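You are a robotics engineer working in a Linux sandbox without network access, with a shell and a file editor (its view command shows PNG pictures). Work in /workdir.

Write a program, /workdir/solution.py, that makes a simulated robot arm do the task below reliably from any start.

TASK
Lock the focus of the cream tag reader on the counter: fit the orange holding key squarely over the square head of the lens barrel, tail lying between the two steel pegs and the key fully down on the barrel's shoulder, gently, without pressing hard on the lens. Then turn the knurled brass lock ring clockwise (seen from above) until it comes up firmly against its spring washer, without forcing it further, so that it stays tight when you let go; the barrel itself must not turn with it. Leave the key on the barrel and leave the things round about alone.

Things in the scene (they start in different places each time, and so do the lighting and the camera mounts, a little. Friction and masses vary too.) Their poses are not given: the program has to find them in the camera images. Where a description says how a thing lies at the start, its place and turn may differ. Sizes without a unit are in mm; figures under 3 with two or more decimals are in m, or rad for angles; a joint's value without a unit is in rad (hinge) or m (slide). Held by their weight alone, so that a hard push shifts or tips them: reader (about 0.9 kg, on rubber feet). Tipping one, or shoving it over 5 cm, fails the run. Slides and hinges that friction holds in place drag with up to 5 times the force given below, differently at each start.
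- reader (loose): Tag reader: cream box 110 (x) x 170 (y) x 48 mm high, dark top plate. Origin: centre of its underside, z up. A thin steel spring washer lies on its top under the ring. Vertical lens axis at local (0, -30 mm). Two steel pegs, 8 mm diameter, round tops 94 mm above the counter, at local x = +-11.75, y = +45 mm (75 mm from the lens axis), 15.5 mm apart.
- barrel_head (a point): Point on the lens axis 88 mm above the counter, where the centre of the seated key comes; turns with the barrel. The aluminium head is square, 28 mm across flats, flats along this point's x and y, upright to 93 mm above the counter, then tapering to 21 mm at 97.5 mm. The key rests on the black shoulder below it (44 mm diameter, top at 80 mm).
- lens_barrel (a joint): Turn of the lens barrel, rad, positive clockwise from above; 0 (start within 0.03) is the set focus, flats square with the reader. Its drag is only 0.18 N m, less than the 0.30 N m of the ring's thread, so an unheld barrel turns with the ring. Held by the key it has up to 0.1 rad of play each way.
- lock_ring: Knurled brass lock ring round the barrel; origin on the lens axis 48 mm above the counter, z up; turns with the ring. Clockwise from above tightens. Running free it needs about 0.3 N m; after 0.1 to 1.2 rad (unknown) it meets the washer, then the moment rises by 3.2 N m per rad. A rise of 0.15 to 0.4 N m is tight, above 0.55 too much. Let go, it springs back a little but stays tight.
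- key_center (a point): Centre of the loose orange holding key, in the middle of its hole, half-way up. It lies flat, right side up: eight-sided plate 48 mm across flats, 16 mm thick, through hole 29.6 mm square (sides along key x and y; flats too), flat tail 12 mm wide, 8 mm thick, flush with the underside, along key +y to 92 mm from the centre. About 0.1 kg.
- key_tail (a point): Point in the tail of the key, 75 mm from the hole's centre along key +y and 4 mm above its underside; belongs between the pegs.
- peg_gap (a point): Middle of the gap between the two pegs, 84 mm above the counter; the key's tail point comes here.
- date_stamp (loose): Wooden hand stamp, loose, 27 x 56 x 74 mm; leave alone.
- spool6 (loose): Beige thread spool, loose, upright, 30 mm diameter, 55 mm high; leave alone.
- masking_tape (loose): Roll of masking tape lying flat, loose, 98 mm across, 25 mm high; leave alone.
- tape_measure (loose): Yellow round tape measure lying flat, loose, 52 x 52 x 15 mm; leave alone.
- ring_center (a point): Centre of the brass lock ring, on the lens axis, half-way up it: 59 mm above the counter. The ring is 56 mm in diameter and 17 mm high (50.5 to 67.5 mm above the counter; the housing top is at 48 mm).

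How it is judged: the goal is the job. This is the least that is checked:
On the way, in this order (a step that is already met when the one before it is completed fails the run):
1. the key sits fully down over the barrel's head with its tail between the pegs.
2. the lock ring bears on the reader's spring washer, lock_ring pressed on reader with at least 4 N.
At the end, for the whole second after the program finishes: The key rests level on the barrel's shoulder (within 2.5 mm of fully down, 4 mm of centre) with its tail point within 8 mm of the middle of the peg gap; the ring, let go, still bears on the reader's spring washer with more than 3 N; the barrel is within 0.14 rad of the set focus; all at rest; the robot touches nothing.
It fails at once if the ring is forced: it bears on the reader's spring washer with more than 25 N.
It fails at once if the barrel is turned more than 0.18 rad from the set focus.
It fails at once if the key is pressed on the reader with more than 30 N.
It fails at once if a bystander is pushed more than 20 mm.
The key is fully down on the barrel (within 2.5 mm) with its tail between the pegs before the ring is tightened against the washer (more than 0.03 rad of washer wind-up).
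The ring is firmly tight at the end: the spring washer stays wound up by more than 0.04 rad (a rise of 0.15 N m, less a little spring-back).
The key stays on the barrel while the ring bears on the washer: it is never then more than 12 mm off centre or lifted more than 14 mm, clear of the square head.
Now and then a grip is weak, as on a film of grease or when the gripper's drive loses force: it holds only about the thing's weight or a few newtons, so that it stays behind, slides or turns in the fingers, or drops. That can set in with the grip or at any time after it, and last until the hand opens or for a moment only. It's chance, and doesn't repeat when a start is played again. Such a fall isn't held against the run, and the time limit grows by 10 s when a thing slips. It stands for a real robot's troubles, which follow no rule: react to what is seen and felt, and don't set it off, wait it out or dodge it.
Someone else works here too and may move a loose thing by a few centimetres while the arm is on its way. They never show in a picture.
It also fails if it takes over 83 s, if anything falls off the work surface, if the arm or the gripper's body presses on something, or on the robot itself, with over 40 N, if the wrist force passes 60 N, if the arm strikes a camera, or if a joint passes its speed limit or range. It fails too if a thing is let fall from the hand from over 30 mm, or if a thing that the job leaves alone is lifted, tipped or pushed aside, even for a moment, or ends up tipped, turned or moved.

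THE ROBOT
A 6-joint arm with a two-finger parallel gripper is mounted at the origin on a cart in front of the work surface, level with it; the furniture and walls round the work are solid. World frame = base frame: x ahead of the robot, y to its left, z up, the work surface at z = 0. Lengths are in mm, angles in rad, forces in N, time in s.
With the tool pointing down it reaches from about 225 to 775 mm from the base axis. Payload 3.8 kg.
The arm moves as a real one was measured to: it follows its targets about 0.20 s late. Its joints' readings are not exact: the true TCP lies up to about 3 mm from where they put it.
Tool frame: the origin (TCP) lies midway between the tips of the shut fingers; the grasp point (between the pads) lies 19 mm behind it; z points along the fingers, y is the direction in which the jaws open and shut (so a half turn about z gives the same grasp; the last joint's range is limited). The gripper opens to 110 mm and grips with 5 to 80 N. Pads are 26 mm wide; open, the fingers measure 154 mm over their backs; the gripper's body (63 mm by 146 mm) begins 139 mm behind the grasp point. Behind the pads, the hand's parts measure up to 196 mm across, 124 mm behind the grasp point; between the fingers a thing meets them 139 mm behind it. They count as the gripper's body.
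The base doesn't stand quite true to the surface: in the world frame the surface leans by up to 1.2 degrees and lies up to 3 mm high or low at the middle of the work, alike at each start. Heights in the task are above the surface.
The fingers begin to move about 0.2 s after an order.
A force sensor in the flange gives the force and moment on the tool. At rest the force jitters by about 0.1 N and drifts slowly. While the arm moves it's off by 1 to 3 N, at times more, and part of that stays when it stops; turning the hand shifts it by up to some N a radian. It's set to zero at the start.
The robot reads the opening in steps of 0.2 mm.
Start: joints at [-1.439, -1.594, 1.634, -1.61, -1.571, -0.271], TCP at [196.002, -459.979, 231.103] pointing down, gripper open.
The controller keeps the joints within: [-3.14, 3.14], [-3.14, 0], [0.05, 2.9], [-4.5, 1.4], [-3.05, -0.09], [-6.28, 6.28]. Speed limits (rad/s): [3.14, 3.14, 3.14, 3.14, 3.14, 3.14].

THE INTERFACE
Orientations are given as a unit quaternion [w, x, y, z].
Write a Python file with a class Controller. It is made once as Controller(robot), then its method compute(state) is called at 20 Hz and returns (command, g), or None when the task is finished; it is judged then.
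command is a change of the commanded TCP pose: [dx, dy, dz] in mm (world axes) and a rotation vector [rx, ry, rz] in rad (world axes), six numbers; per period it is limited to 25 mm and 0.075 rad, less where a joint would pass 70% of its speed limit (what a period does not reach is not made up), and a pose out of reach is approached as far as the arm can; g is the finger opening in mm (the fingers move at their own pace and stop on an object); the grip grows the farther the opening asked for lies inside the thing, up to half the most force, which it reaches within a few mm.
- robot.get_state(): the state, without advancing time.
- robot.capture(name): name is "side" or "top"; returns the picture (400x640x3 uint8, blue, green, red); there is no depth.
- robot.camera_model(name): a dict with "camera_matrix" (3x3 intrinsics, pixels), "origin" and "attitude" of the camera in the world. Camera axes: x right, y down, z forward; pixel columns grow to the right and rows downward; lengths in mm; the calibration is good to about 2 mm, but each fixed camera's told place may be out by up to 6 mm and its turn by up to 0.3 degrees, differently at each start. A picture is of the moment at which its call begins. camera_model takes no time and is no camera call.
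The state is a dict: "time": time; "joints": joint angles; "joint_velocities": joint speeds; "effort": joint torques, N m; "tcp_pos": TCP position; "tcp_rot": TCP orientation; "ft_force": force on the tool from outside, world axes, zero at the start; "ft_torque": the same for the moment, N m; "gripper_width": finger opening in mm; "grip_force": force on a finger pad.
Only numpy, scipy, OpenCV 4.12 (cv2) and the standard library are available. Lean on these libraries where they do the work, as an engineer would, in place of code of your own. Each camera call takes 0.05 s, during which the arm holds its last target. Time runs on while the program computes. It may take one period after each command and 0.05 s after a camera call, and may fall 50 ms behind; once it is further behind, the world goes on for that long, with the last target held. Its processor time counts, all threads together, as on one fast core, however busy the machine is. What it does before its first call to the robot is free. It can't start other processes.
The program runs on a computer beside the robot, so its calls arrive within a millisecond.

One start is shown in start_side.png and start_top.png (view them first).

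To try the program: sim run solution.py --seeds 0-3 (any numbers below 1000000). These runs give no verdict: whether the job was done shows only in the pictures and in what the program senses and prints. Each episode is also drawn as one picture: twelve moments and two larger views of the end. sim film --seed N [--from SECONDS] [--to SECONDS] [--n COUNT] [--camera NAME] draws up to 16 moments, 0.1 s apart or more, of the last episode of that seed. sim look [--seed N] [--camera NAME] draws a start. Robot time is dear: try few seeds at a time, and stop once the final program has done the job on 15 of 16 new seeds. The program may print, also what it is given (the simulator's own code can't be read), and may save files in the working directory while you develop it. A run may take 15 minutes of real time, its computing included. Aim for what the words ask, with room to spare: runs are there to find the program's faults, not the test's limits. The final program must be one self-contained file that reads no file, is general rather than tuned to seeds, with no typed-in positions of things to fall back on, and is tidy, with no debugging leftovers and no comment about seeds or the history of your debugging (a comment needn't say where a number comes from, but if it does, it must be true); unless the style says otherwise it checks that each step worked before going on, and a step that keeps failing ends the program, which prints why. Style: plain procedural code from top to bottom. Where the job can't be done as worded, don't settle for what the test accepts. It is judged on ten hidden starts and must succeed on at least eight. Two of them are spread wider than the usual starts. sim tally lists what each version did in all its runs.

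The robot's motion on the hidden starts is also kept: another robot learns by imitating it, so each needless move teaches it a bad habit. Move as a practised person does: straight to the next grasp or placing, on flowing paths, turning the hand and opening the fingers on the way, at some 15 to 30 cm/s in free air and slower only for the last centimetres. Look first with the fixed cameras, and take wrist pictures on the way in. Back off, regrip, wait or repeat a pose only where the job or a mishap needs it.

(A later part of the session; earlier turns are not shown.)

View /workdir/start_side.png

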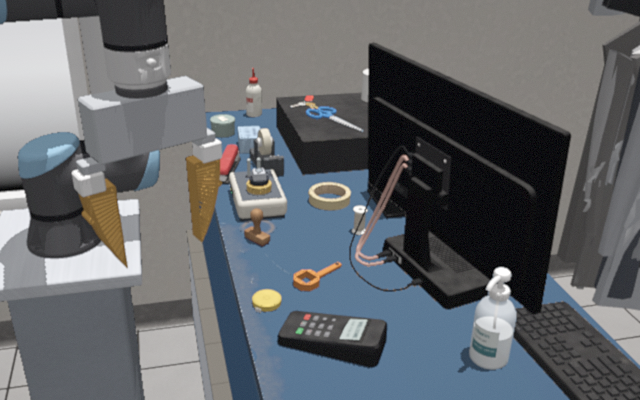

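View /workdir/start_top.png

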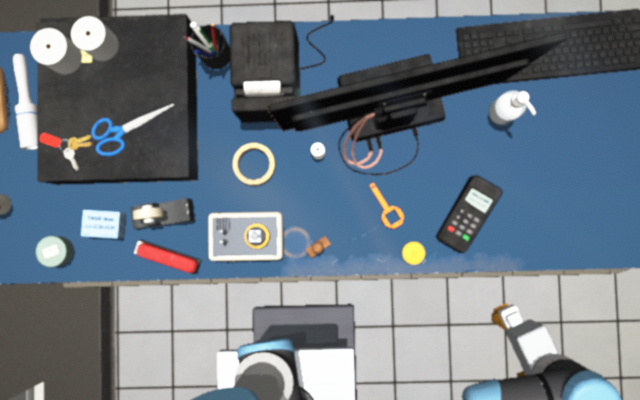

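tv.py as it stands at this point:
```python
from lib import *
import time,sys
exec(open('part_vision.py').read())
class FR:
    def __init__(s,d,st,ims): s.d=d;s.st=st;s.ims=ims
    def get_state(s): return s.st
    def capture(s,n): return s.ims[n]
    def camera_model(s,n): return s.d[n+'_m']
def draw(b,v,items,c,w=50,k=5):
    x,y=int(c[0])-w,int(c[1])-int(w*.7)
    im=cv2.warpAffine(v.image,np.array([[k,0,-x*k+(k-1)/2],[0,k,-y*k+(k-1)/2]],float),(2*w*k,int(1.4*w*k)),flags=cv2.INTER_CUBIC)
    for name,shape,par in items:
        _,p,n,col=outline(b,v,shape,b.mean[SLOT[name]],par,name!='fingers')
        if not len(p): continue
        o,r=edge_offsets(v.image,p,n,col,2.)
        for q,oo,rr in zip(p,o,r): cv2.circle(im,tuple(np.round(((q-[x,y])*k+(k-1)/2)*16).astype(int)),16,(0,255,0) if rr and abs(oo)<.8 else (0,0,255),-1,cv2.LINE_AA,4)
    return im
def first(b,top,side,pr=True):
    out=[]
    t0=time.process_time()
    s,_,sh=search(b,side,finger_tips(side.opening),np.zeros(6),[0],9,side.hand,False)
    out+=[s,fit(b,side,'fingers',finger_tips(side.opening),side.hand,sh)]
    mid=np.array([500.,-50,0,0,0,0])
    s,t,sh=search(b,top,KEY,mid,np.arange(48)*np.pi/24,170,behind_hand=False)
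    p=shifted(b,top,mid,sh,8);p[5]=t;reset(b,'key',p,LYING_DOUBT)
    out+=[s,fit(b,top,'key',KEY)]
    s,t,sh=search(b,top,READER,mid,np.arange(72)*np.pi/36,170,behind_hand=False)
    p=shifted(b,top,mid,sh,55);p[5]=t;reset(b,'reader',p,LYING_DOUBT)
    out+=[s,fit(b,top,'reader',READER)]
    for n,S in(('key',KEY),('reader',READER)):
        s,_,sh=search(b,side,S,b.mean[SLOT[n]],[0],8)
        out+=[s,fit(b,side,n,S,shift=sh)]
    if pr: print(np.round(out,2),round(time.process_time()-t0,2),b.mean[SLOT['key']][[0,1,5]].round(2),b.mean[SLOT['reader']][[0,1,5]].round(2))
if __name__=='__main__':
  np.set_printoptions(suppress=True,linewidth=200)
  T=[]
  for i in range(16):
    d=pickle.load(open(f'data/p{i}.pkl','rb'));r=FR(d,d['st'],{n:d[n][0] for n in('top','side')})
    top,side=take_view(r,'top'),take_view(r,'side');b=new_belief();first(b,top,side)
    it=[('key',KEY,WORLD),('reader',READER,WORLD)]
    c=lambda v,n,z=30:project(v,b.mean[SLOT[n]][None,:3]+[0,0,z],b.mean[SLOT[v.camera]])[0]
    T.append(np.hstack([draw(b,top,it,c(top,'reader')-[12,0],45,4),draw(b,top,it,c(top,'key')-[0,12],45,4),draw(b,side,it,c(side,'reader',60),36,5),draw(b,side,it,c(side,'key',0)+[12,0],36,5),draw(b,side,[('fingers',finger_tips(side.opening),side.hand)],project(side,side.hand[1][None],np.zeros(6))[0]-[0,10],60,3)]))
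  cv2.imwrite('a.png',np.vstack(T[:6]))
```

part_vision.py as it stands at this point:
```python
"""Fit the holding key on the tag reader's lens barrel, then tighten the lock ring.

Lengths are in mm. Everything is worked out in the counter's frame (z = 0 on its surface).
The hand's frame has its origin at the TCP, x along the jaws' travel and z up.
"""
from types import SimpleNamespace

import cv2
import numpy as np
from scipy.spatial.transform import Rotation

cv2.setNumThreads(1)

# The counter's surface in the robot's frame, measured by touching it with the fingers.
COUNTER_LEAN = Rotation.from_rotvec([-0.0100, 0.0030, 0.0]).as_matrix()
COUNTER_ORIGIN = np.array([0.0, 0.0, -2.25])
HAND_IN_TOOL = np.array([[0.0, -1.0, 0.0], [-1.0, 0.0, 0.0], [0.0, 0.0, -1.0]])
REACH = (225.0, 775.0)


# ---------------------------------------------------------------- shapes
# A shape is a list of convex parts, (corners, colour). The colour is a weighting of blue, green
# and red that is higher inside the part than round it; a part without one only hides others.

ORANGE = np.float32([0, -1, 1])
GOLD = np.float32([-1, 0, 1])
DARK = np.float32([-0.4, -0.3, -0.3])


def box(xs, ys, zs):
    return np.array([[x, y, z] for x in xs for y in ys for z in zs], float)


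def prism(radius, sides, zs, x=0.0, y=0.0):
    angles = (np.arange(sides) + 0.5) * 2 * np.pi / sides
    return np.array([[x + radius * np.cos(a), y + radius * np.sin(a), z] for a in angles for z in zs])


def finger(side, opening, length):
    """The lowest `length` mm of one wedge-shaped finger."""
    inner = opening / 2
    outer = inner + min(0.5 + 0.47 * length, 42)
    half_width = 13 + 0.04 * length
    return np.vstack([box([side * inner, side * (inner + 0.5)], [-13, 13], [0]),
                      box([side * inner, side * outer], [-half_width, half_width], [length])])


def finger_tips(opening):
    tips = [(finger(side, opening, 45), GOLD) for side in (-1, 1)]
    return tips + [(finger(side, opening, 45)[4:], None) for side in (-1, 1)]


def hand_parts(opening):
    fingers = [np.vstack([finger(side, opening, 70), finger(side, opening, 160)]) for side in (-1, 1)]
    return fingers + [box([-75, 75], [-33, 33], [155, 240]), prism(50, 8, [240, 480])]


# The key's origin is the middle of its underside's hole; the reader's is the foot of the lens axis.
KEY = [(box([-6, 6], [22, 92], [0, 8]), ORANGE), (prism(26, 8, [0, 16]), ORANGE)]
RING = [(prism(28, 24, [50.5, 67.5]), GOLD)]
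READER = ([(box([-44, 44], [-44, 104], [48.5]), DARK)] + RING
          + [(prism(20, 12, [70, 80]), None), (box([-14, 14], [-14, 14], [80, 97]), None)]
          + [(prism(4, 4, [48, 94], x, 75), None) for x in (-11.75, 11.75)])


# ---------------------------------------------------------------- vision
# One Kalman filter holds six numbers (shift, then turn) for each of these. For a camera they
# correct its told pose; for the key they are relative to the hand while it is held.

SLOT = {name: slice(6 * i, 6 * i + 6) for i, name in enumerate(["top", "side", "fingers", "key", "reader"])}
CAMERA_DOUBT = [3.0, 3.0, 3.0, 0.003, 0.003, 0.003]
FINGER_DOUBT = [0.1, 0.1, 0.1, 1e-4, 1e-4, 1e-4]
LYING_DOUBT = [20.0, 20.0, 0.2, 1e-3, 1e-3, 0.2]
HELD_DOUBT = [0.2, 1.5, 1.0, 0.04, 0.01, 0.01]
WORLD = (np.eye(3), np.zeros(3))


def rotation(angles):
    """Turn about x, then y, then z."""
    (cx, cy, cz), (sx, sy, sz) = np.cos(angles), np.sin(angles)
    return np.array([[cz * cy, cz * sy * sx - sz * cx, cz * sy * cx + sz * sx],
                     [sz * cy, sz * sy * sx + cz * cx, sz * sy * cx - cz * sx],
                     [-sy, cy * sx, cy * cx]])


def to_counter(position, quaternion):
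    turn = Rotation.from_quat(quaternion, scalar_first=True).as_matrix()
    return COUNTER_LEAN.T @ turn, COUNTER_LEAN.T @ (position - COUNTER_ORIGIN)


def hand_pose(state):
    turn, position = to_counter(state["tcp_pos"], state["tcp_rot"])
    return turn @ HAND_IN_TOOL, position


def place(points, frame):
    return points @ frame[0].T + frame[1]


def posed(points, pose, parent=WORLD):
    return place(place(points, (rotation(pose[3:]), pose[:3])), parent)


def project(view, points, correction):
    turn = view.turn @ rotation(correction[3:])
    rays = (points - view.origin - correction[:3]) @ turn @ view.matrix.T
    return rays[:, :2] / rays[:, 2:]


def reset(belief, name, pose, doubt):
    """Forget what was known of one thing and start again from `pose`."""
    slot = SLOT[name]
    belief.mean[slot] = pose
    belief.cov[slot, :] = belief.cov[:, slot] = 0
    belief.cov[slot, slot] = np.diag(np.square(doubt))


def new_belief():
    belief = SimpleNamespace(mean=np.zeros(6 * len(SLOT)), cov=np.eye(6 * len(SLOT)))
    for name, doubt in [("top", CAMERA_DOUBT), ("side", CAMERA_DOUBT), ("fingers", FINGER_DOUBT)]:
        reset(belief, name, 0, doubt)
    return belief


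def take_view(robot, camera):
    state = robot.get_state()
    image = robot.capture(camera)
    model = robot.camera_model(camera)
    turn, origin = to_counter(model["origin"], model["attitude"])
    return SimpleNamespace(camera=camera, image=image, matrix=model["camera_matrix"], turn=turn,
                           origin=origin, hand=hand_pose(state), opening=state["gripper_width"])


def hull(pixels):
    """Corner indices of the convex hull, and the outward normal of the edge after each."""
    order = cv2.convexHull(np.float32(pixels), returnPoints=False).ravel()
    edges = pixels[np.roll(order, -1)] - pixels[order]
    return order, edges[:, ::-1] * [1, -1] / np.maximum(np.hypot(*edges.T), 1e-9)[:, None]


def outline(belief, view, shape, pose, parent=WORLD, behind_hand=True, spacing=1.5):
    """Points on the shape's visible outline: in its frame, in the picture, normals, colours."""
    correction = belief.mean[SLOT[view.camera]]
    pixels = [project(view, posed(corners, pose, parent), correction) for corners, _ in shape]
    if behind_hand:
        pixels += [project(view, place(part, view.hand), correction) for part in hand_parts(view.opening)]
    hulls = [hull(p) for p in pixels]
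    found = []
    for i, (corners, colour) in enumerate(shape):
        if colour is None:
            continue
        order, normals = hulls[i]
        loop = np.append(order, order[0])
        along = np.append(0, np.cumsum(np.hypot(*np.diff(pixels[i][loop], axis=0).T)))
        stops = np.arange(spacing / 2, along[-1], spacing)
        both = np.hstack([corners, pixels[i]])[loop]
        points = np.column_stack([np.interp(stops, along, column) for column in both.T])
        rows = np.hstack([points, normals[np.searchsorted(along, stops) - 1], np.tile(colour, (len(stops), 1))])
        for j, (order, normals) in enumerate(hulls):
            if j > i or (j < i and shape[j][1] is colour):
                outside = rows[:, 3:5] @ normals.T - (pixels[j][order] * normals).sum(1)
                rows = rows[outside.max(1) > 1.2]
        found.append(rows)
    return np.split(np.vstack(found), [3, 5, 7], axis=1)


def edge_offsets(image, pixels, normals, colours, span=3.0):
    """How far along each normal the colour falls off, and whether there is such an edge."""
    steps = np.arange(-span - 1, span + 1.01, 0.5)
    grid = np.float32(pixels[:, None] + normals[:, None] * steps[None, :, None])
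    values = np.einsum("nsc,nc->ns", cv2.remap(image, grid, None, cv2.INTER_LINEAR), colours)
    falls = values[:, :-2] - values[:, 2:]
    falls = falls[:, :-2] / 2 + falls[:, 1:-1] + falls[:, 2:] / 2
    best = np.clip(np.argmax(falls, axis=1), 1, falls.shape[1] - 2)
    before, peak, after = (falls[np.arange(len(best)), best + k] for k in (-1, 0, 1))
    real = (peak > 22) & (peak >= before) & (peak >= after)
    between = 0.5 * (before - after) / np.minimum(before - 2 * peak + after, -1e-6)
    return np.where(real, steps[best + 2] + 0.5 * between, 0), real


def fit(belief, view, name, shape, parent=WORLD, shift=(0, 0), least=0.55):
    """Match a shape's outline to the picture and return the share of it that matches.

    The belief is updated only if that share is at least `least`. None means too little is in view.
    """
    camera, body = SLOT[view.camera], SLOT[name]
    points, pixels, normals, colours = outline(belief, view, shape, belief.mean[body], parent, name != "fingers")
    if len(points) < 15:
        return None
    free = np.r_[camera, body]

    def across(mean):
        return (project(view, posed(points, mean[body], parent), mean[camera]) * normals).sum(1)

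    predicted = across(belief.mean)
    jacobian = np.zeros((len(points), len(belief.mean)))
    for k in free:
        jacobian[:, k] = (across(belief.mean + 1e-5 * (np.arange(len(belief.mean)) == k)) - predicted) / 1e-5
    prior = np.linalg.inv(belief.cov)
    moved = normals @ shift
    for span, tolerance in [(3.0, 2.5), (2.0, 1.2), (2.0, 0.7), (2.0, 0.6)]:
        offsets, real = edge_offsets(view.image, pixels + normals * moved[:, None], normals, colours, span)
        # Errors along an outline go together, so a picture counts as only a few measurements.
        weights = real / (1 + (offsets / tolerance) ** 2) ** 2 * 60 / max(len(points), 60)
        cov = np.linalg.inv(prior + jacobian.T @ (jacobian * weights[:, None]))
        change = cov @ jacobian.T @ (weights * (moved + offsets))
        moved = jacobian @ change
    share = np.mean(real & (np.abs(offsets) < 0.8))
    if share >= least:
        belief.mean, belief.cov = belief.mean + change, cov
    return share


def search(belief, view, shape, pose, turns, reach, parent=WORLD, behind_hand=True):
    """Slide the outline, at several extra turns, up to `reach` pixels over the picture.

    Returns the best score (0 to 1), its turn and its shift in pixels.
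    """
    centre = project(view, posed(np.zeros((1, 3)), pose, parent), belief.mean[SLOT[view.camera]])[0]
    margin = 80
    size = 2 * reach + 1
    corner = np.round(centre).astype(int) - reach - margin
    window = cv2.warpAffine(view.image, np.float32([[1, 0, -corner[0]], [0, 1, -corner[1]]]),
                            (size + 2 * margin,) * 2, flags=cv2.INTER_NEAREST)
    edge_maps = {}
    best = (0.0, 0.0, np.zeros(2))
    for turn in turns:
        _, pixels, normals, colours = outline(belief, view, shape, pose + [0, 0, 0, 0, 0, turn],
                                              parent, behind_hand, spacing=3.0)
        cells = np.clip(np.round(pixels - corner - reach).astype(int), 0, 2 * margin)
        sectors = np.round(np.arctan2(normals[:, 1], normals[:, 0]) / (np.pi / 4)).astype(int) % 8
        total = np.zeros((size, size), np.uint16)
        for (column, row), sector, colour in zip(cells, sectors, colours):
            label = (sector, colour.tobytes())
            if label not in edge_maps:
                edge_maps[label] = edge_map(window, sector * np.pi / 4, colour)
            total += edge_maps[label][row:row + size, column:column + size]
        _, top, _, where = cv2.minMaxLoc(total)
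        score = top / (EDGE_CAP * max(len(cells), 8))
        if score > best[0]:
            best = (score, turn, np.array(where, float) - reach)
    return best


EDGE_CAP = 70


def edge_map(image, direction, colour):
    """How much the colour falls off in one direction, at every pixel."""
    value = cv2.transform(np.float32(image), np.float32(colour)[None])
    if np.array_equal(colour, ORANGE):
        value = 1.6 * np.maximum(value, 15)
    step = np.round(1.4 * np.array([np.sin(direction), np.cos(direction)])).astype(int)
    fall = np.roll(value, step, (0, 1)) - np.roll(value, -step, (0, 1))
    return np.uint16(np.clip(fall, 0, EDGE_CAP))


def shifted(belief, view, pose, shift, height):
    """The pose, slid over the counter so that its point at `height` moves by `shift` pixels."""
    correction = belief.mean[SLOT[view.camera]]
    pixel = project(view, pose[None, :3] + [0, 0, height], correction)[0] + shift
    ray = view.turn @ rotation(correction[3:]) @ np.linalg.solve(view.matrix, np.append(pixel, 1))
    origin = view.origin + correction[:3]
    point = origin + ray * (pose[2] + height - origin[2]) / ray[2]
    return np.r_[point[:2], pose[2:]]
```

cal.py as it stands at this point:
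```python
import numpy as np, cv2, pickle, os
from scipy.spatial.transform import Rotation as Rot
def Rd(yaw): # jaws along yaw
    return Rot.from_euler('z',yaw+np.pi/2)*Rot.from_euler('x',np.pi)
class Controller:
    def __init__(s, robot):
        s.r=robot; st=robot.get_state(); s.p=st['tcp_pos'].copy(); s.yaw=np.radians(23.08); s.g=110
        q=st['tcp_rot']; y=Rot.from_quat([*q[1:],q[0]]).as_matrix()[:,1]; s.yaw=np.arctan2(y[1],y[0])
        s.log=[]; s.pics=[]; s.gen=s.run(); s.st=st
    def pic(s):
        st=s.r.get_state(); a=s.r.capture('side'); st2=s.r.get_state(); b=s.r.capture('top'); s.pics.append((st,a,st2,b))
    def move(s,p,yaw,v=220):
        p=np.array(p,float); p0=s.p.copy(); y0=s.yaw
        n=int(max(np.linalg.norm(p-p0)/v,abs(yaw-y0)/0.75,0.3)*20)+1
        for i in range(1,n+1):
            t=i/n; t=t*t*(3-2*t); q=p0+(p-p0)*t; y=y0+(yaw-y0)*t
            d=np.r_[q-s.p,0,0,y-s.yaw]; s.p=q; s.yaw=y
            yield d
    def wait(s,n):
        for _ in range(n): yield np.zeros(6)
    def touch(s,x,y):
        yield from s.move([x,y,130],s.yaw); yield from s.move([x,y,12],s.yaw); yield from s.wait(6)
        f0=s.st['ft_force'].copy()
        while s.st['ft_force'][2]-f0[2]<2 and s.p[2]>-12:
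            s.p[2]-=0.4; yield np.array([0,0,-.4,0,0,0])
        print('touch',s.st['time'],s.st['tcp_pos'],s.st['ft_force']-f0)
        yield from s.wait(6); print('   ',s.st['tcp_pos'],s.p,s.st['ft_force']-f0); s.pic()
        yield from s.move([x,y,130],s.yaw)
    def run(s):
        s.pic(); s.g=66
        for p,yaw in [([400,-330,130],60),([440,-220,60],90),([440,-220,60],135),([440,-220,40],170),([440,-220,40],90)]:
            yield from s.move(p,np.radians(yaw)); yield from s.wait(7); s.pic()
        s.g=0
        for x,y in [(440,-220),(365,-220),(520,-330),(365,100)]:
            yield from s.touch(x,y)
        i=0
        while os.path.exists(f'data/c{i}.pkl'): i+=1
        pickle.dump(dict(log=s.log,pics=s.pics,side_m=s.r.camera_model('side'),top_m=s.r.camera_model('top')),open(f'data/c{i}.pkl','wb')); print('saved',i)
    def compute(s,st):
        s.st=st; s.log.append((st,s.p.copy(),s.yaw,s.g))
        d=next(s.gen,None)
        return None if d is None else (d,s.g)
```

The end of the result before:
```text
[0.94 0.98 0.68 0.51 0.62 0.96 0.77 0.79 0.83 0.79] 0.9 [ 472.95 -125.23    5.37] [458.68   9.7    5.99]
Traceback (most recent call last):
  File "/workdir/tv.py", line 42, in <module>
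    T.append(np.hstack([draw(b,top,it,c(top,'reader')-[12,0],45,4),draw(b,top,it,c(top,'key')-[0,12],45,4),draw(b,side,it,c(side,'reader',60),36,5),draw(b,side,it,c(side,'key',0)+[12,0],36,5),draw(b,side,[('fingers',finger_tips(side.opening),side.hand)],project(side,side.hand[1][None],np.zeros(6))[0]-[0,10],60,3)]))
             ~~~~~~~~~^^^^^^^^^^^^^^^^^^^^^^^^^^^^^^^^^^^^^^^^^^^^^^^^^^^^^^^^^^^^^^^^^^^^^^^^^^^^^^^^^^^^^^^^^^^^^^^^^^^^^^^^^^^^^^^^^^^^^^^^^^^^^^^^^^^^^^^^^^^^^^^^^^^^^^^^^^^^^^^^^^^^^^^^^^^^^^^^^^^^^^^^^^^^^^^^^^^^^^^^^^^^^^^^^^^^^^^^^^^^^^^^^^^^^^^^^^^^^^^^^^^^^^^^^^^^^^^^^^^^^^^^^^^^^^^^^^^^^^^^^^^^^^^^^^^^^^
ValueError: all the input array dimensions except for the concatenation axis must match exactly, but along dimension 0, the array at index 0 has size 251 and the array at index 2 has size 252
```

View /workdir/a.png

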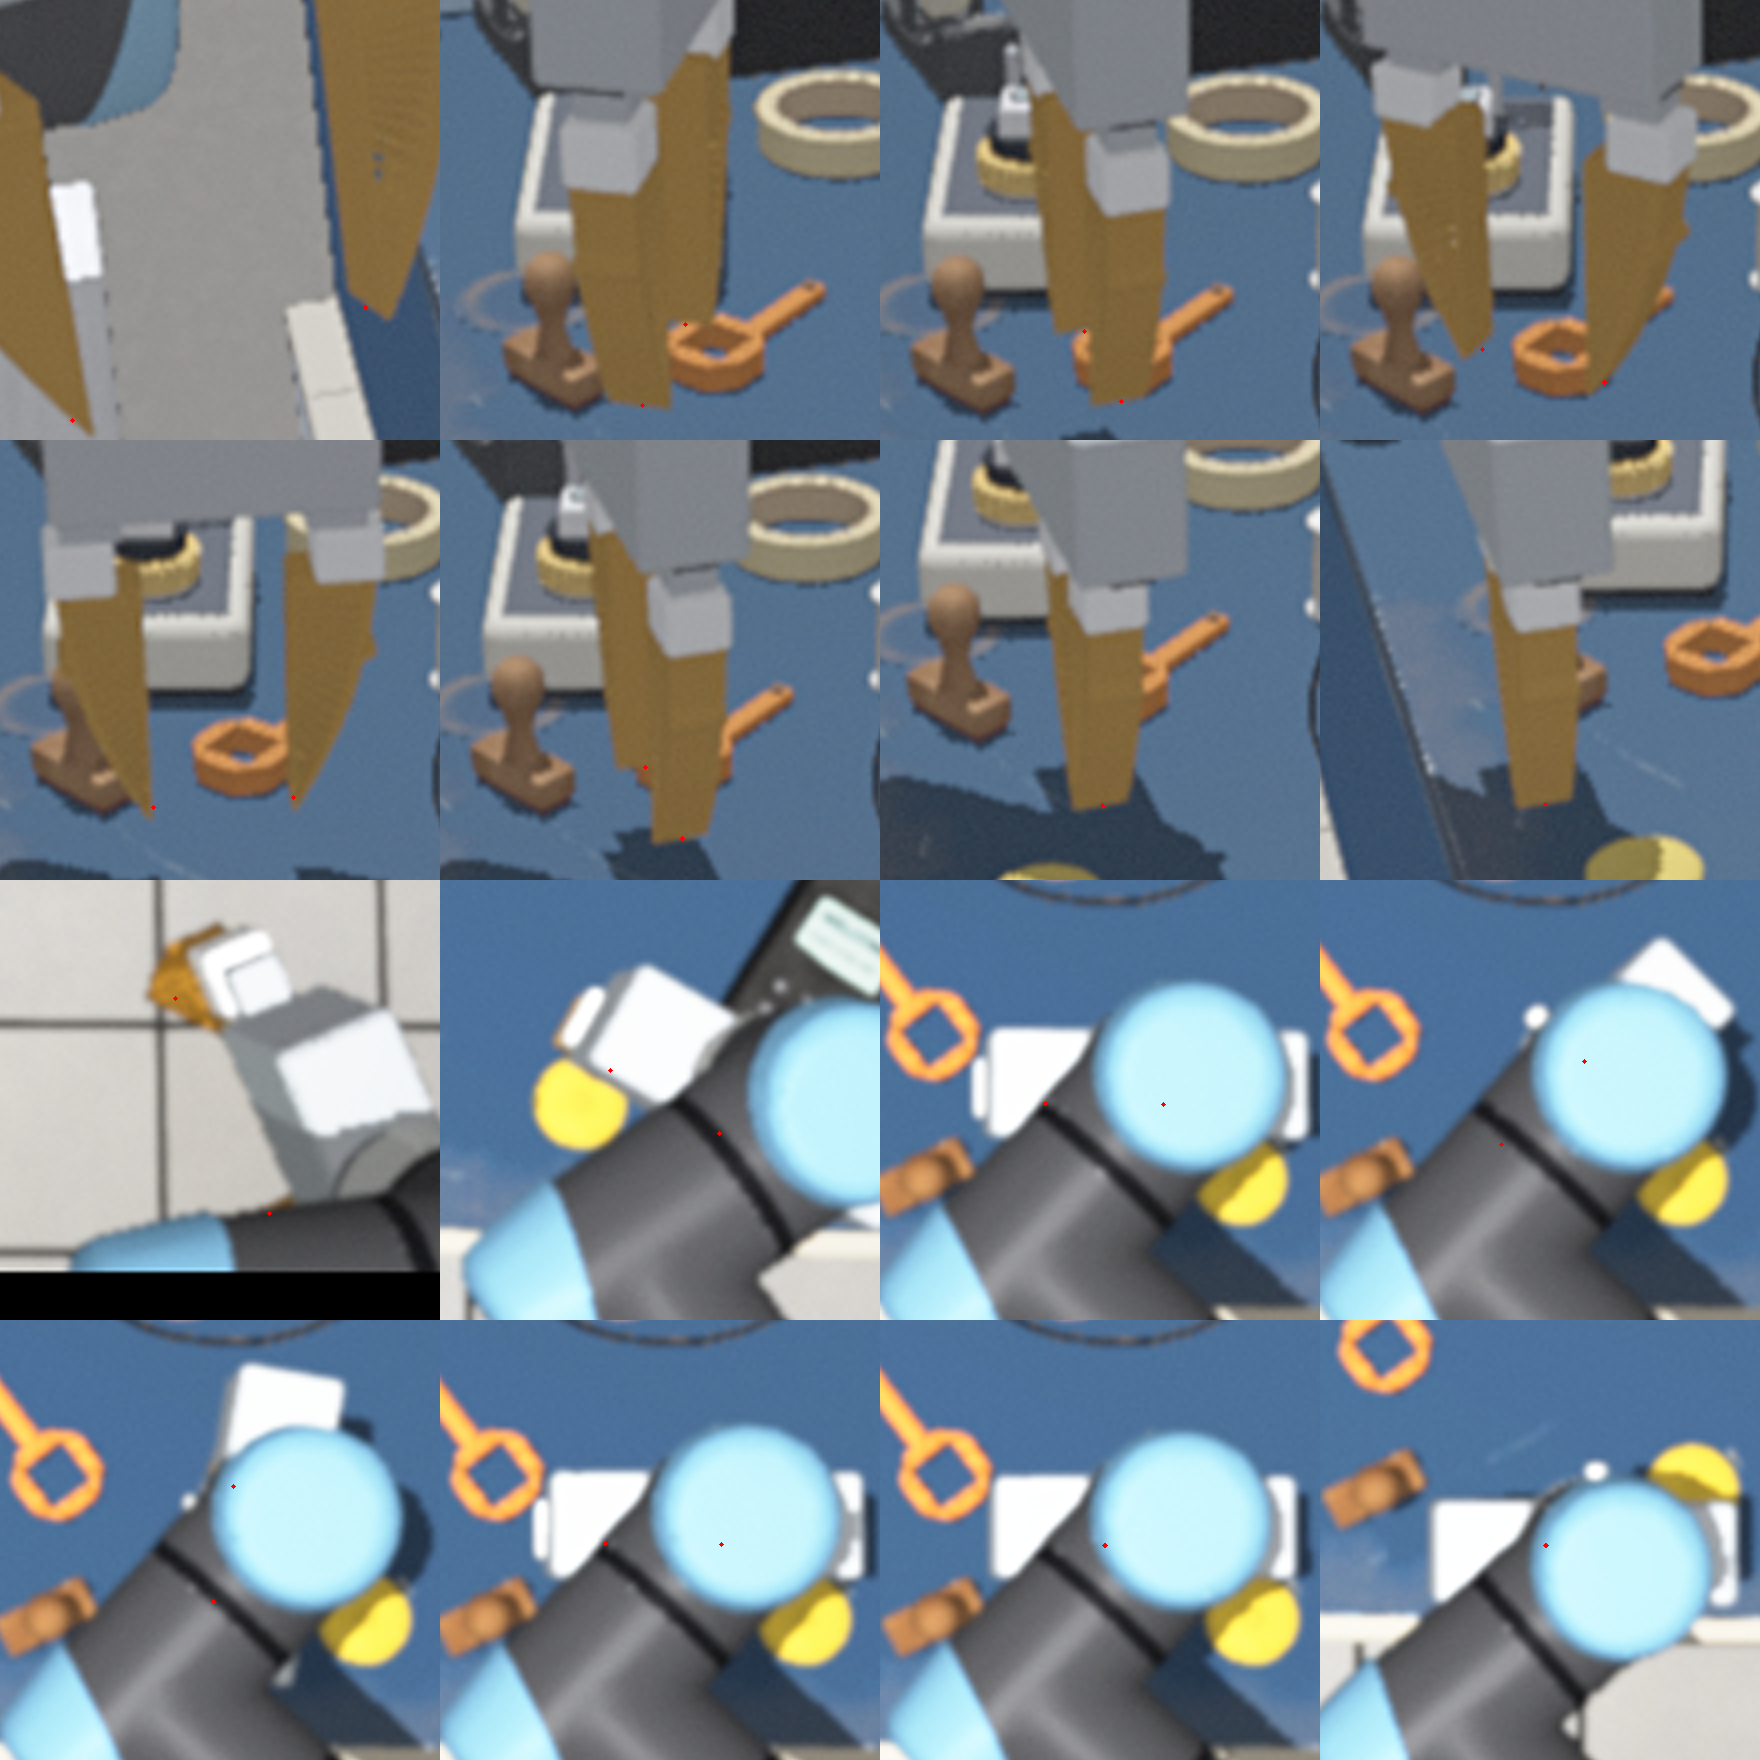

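```bash
cd /workdir; sed -i 's/int(1.4\*w\*k)/round(1.4*w*k)/' tv.py; cat >> tv.py <<'E'
E
python3 - <<'E'
s=open('/workdir/tv.py').read()
s=s.replace("    T.append(","""    for v in (top,side):
      for n,S in(('key',KEY),('reader',READER)):
        _,p,nn,col=outline(b,v,S,b.mean[SLOT[n]])
        for cc in np.unique(col,axis=0):
          m=(col==cc).all(1);o,r=edge_offsets(v.image,p[m],nn[m],col[m],2.);print('  ',v.camera,n,cc[0],np.median(o[r]).round(2),end='')
    print()
    T.append(""")
open('/workdir/tv.py','w').write(s)
E
python3 tv.py
```

View /workdir/a.png

```text
[0.94 0.98 0.68 0.51 0.62 0.96 0.77 0.79 0.83 0.79] 0.45 [ 472.95 -125.23    5.37] [458.68   9.7    5.99]
   top key 0.0 0.97   top reader -1.0 0.59   top reader -0.4000000059604645 -0.53   side key 0.0 0.09   side reader -1.0 -0.23   side reader -0.4000000059604645 0.07
[0.89 0.92 0.56 0.38 0.56 0.94 0.52 0.18 0.82 0.85] 0.5 [391.29 309.11   2.88] [491.15  22.87   0.06]
   top key 0.0 -0.31   top reader -1.0 0.06   top reader -0.4000000059604645 -0.38   side key 0.0 0.95   side reader -1.0 -0.29   side reader -0.4000000059604645 0.0
[0.87 0.83 0.79 0.48 0.83 0.93 0.59 0.84 0.82 0.78] 0.55 [ 454.08 -164.69    4.11] [433.53  -7.15   6.04]
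   top key 0.0 0.94   top reader -1.0 0.65   top reader -0.4000000059604645 -0.46   side key 0.0 0.23   side reader -1.0 -0.03   side reader -0.4000000059604645 0.12
[0.86 0.85 0.79 0.49 0.91 0.99 0.73 0.9  0.83 0.88] 0.45 [ 507.53 -226.5     4.97] [508.37  -6.74   0.27]
   top key 0.0 0.81   top reader -1.0 0.32   top reader -0.4000000059604645 -0.41   side key 0.0 0.1   side reader -1.0 -0.29   side reader -0.4000000059604645 0.03
[0.69 0.77 0.67 0.46 0.64 0.98 0.68 0.86 0.85 0.86] 0.45 [ 518.46 -152.21    4.19] [477.77 -34.74   6.15]
   top key 0.0 0.93   top reader -1.0 0.09   top reader -0.4000000059604645 -0.45   side key 0.0 0.02   side reader -1.0 -0.37   side reader -0.4000000059604645 0.09
[0.7  0.86 0.76 0.77 0.77 0.99 0.68 0.91 0.83 0.87] 0.46 [ 517.99 -310.84    4.78] [459.71 -42.85   0.27]
   top key 0.0 0.66   top reader -1.0 0.14   top reader -0.4000000059604645 -0.41   side key 0.0 -0.01   side reader -1.0 -0.43   side reader -0.4000000059604645 -0.04
[0.88 0.74 0.65 0.48 0.62 0.98 0.76 0.93 0.87 0.85] 0.42 [ 516.23 -250.62    4.23] [ 456.68 -128.44    6.21]
   top key 0.0 0.91   top reader -1.0 0.26   top reader -0.4000000059604645 -0.34   side key 0.0 0.05   side reader -1.0 -0.27   side reader -0.4000000059604645 0.04
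[0.79 0.78 0.59 0.43 0.61 0.97 0.61 0.77 0.84 0.81] 0.52 [ 468.99 -206.43    5.07] [418.51 -76.73   6.12]
   top key 0.0 0.98   top reader -1.0 0.47   top reader -0.4000000059604645 -0.51   side key 0.0 -0.07   side reader -1.0 -0.24   side reader -0.4000000059604645 0.11
[0.65 0.79 0.71 0.43 0.67 0.99 0.73 0.96 0.79 0.85] 0.54 [ 453.98 -217.76    4.58] [498.82 -14.84   0.17]
   top key 0.0 0.83   top reader -1.0 0.09   top reader -0.4000000059604645 -0.33   side key 0.0 0.05   side reader -1.0 -0.47   side reader -0.4000000059604645 0.01
[0.67 0.9  0.66 0.39 0.69 0.97 0.64 0.64 0.83 0.64] 0.52 [478.63 -98.22   5.08] [423.81  48.48   0.17]
   top key 0.0 1.02   top reader -1.0 0.19   top reader -0.4000000059604645 -0.54   side key 0.0 0.05   side reader -1.0 -0.41   side reader -0.4000000059604645 -0.03
[0.87 0.76 0.87 0.51 0.92 0.98 0.66 0.93 0.8  0.85] 0.58 [ 472.09 -243.96    4.54] [ 477.2  -116.24    6.01]
   top key 0.0 0.91   top reader -1.0 0.38   top reader -0.4000000059604645 -0.45   side key 0.0 0.16   side reader -1.0 -0.37   side reader -0.4000000059604645 0.13
[0.73 0.83 0.67 0.41 0.72 0.98 0.57 0.95 0.79 0.87] 0.47 [ 357.59 -226.79    4.81] [464.35 -23.64   6.07]
   top key 0.0 0.82   top reader -1.0 0.48   top reader -0.4000000059604645 -0.44   side key 0.0 -0.12   side reader -1.0 -0.18   side reader -0.4000000059604645 0.1
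[0.68 0.67 0.55 0.47 0.69 0.99 0.63 0.96 0.84 0.82] 0.52 [ 391.38 -194.96    4.65] [444.5   46.64   6.09]
   top key 0.0 0.88   top reader -1.0 0.24   top reader -0.4000000059604645 -0.52   side key 0.0 -0.05   side reader -1.0 -0.2   side reader -0.4000000059604645 0.08
[0.74 0.71 0.61 0.52 0.58 0.98 0.65 0.91 0.81 0.8 ] 0.42 [ 538.39 -287.24    3.99] [506.8  -69.11   6.14]
   top key 0.0 0.93   top reader -1.0 0.43   top reader -0.4000000059604645 -0.51   side key 0.0 0.1   side reader -1.0 -0.2   side reader -0.4000000059604645 0.12
[0.72 0.85 0.69 0.49 0.79 0.98 0.67 0.98 0.83 0.87] 0.44 [ 430.83 -255.85    5.05] [519.09 -21.37   0.22]
   top key 0.0 0.82   top reader -1.0 0.39   top reader -0.4000000059604645 -0.37   side key 0.0 0.03   side reader -1.0 -0.26   side reader -0.4000000059604645 0.04
[0.79 0.67 0.72 0.66 0.74 0.99 0.72 0.96 0.89 0.9 ] 0.45 [ 477.86 -330.05    4.69] [419.7    2.     6.01]
   top key 0.0 0.61   top reader -1.0 0.12   top reader -0.4000000059604645 -0.25   side key 0.0 -0.05   side reader -1.0 -0.17   side reader -0.4000000059604645 0.06
```

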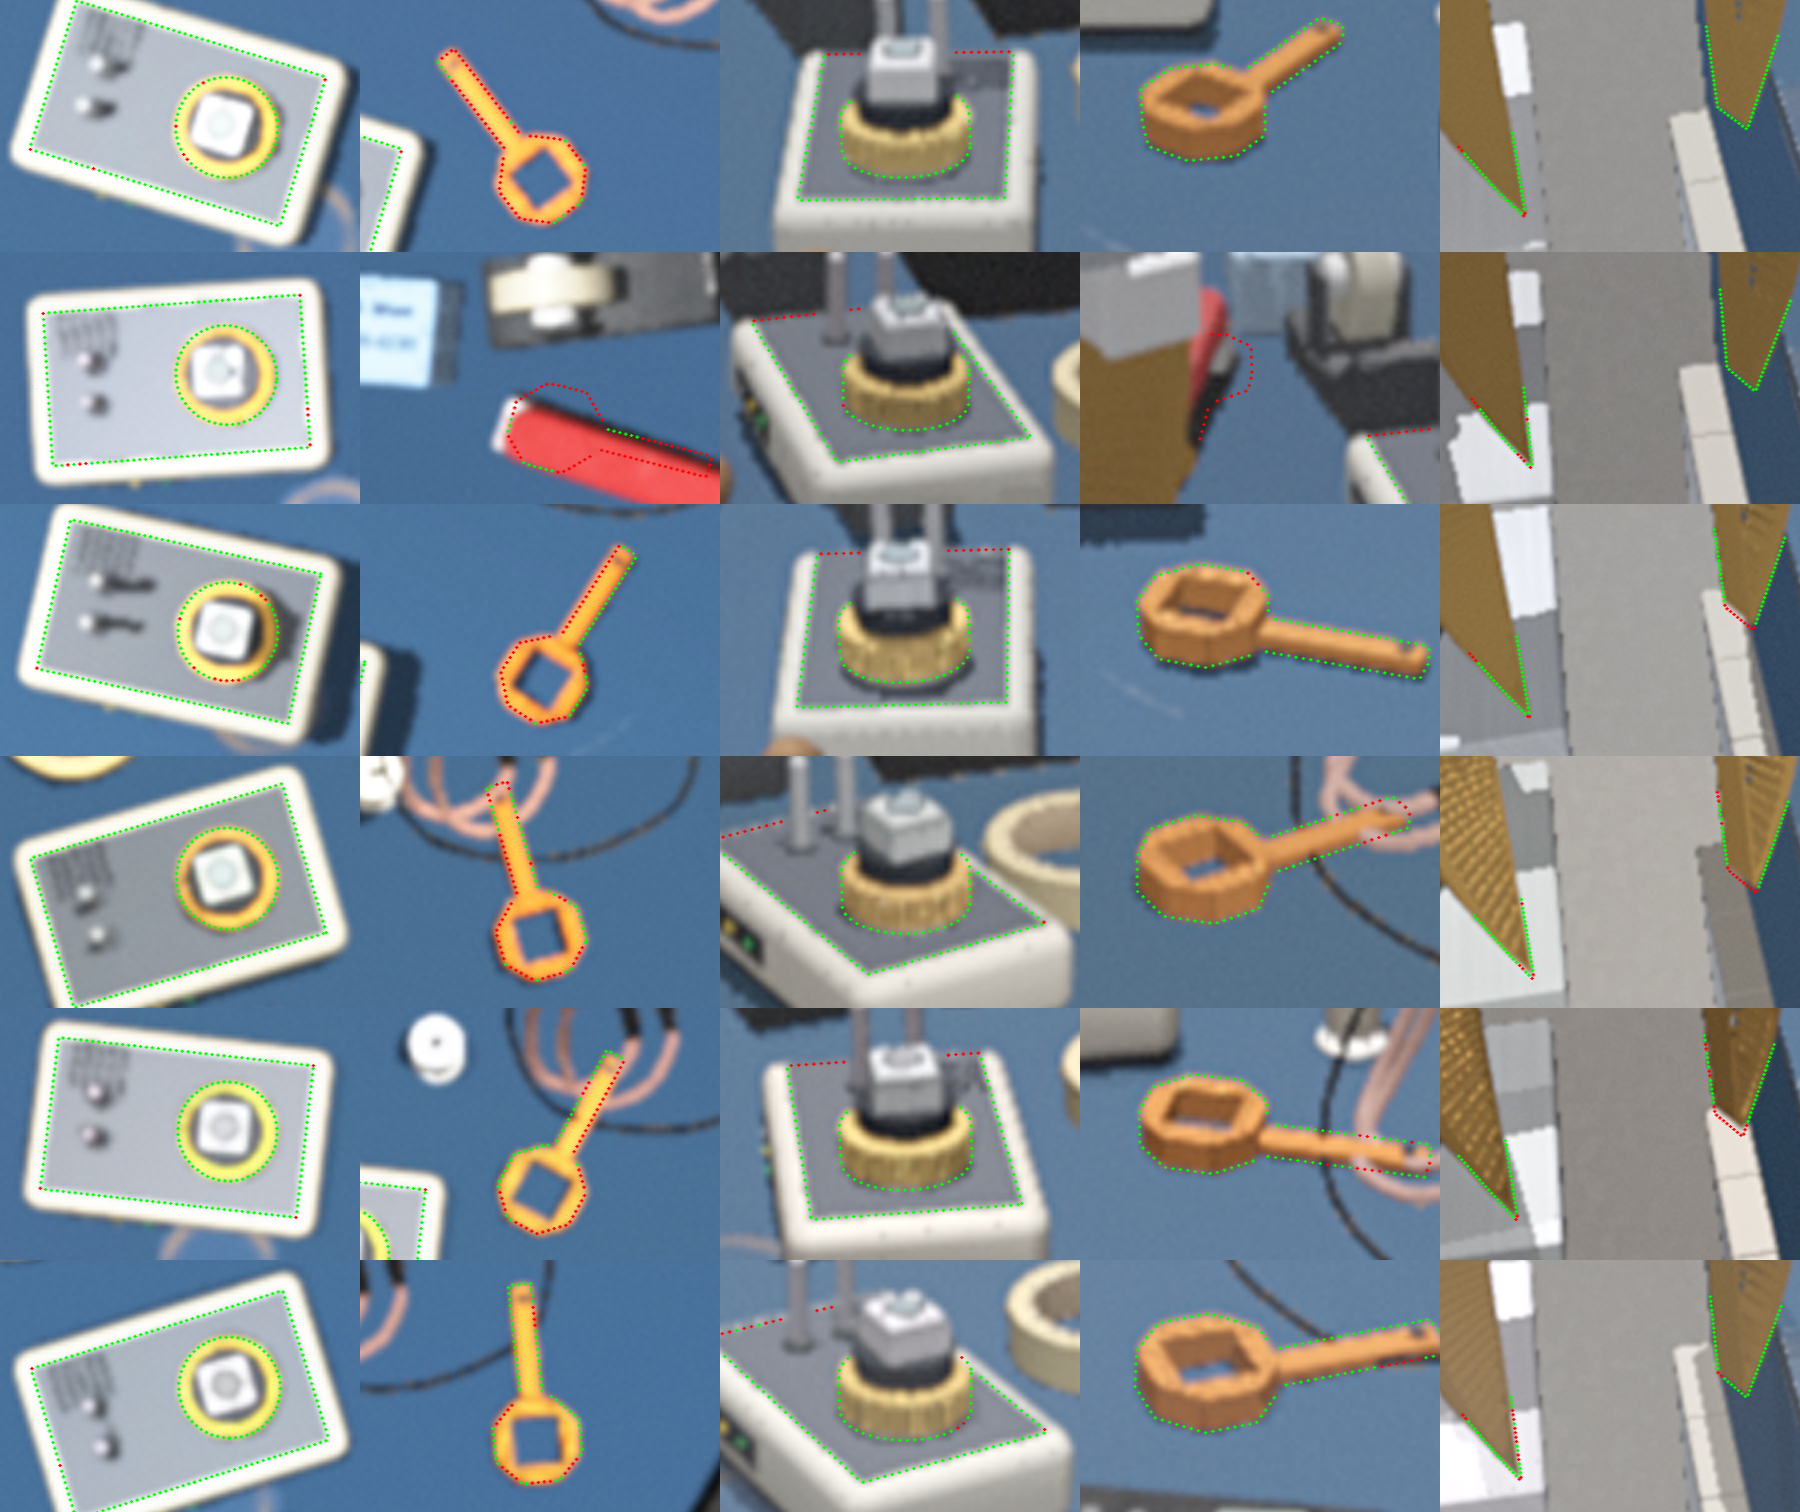

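```bash
cd /workdir; python3 - <<'E'
s=open('part_vision.py').read()
s=s.replace('''KEY = [(box([-6, 6], [22, 92], [0, 8]), ORANGE), (prism(26, 8, [0, 16]), ORANGE)]
''','''# The top camera overexposes the key, which it therefore sees as gold.
KEY = {camera: [(box([-6, 6], [22, 92], [0, 8]), colour), (prism(26, 8, [0, 16]), colour)]
       for camera, colour in [("side", ORANGE), ("top", GOLD)]}
''')
s=s.replace('''    prior = np.linalg.inv(belief.cov)
''','''    # Glare swells or shrinks an outline evenly: one more unknown for each colour.
    swelling = (colours[:, None] == np.unique(colours, axis=0)).all(2)
    jacobian = np.hstack([jacobian, swelling])
    prior = block_diag(np.linalg.inv(belief.cov), np.eye(swelling.shape[1]) / GLARE[view.camera] ** 2)
''')
s=s.replace('''        belief.mean, belief.cov = belief.mean + change, cov
''','''        kept = len(belief.mean)
        belief.mean, belief.cov = belief.mean + change[:kept], cov[:kept, :kept]
''')
s=s.replace("from scipy.spatial","from scipy.linalg import block_diag\nfrom scipy.spatial")
s=s.replace("WORLD = (np.eye(3), np.zeros(3))\n",'WORLD = (np.eye(3), np.zeros(3))\nGLARE = {"top": 0.5, "side": 0.15}  # pixels\nEDGE_CAP = 70  # a fall in colour this large counts as a full edge\n').replace("EDGE_CAP = 70\n\n\n","")
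open('part_vision.py','w').write(s)
s=open('tv.py').read()
s=s.replace("top,KEY,","top,KEY['top'],").replace("'key',KEY)]","'key',KEY['top'])]").replace("    for n,S in(('key',KEY),('reader',READER)):\n        s,","    for n,S in(('key',KEY['side']),('reader',READER)):\n        s,").replace("('key',KEY),","('key',KEY[v.camera]),").replace("    for name,shape,par in items:\n","    for name,shape,par in items:\n        if isinstance(shape,dict): shape=shape[v.camera]\n")
open('tv.py','w').write(s)
E
python3 tv.py | grep -v top
cat > tf.py <<'E'
from tv import *
np.set_printoptions(suppress=True,linewidth=200,precision=2)
T=[]
for i in (0,1):
  d=pickle.load(open(f'data/c{i}.pkl','rb'));b=new_belief()
  for k,(st,a,st2,bb) in enumerate(d['pics']):
    v=take_view(FR(d,st,{'side':a}),'side');b=new_belief();S=finger_tips(v.opening)
    t0=time.process_time();s,_,sh=search(b,v,S,np.zeros(6),[0],9,v.hand,False);t1=time.process_time();q=fit(b,v,'fingers',S,v.hand,sh);t2=time.process_time()
    p=v.hand[1][None];c=project(v,p,b.mean[6:12])[0]
    print(p,round(s,2),round(q,2),c-project(v,p,np.zeros(6))[0],round(t1-t0,3),round(t2-t1,3))
    T.append(draw(b,v,[('fingers',S,v.hand)],c-[0,10],36,5))
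cv2.imwrite('a.png',np.vstack([np.hstack(T[i:i+5]) for i in range(0,20,5)]))
E
python3 tf.py
```

View /workdir/a.png

```text
[0.94 0.98 0.99 1.   0.63 0.98 0.76 0.83 0.84 0.89] 0.92 [ 472.95 -125.08    5.37] [458.64   9.41   5.99]
[0.89 0.92 1.   1.   0.56 0.95 0.68 0.95 0.83 0.9 ] 0.44 [ 391.53 -186.97    4.18] [492.77  26.81   0.06]
[0.87 0.83 0.95 1.   0.83 0.98 0.79 0.88 0.83 0.87] 0.53 [ 454.38 -164.18    4.11] [433.43  -8.05   6.04]
[0.86 0.88 0.96 0.96 0.91 0.99 0.75 0.88 0.81 0.88] 0.77 [ 507.49 -226.21    4.96] [508.27  -7.21   0.27]
[0.69 0.8  0.99 0.99 0.62 0.97 0.68 0.85 0.84 0.89] 0.57 [ 518.13 -152.31    4.18] [477.86 -34.61   6.15]
[0.7  0.87 0.97 0.96 0.78 1.   0.66 0.9  0.84 0.9 ] 0.46 [ 517.78 -310.49    4.77] [459.62 -43.19   0.27]
[0.88 0.76 0.96 1.   0.62 0.98 0.77 0.94 0.9  0.89] 0.43 [ 516.68 -250.58    4.22] [ 456.84 -127.21    6.21]
[0.79 0.8  0.98 1.   0.61 0.98 0.61 0.83 0.85 0.88] 0.45 [ 469.27 -205.8     5.06] [418.71 -75.44   6.12]
[0.65 0.86 1.   1.   0.67 0.99 0.73 0.95 0.8  0.89] 0.73 [ 453.79 -217.79    4.58] [499.17 -14.01   0.17]
[0.67 0.9  0.98 1.   0.68 0.98 0.68 0.65 0.8  0.9 ] 0.81 [478.67 -97.76   5.08] [423.9   49.17   0.16]
[0.87 0.76 1.   0.99 0.92 0.99 0.75 0.93 0.77 0.88] 0.93 [ 471.8  -244.25    4.54] [ 477.33 -116.59    6.01]
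[0.73 0.83 0.98 1.   0.71 0.98 0.58 0.93 0.81 0.89] 0.78 [ 357.59 -226.41    4.81] [465.01 -22.97   6.07]
[0.68 0.69 0.86 0.99 0.7  0.99 0.66 0.96 0.85 0.88] 0.5 [ 391.4  -194.61    4.64] [445.19  47.15   6.09]
[0.74 0.76 0.94 0.99 0.58 0.98 0.74 0.87 0.84 0.89] 0.42 [ 538.51 -287.49    3.99] [506.91 -68.32   6.14]
[0.72 0.89 0.98 0.98 0.79 0.98 0.74 0.99 0.82 0.89] 0.45 [ 430.87 -255.29    5.05] [519.5  -20.71   0.22]
[0.79 0.74 1.   1.   0.74 0.99 0.72 0.94 0.88 0.9 ] 0.47 [ 478.15 -329.05    4.67] [419.53   2.57   6.01]
[[ 195.31 -462.29  229.33]] 0.94 0.98 [1.02 0.6 ] 0.003 0.004
[[ 399.03 -331.68  130.41]] 0.49 0.56 [-0.4   0.07] 0.002 0.004
[[ 439.55 -221.38   61.85]] 0.44 0.52 [0. 0.] 0.002 0.003
[[ 439.81 -220.62   61.36]] 0.73 0.67 [-0.82  0.41] 0.002 0.003
[[ 439.87 -220.41   41.47]] 0.73 0.79 [-0.63  1.42] 0.003 0.003
[[ 439.88 -220.42   41.37]] 0.7 0.74 [-0.54  0.04] 0.002 0.003
Traceback (most recent call last):
  File "/workdir/tf.py", line 10, in <module>
    print(p,round(s,2),round(q,2),c-project(v,p,np.zeros(6))[0],round(t1-t0,3),round(t2-t1,3))
                       ~~~~~^^^^^
TypeError: type NoneType doesn't define __round__ method
```

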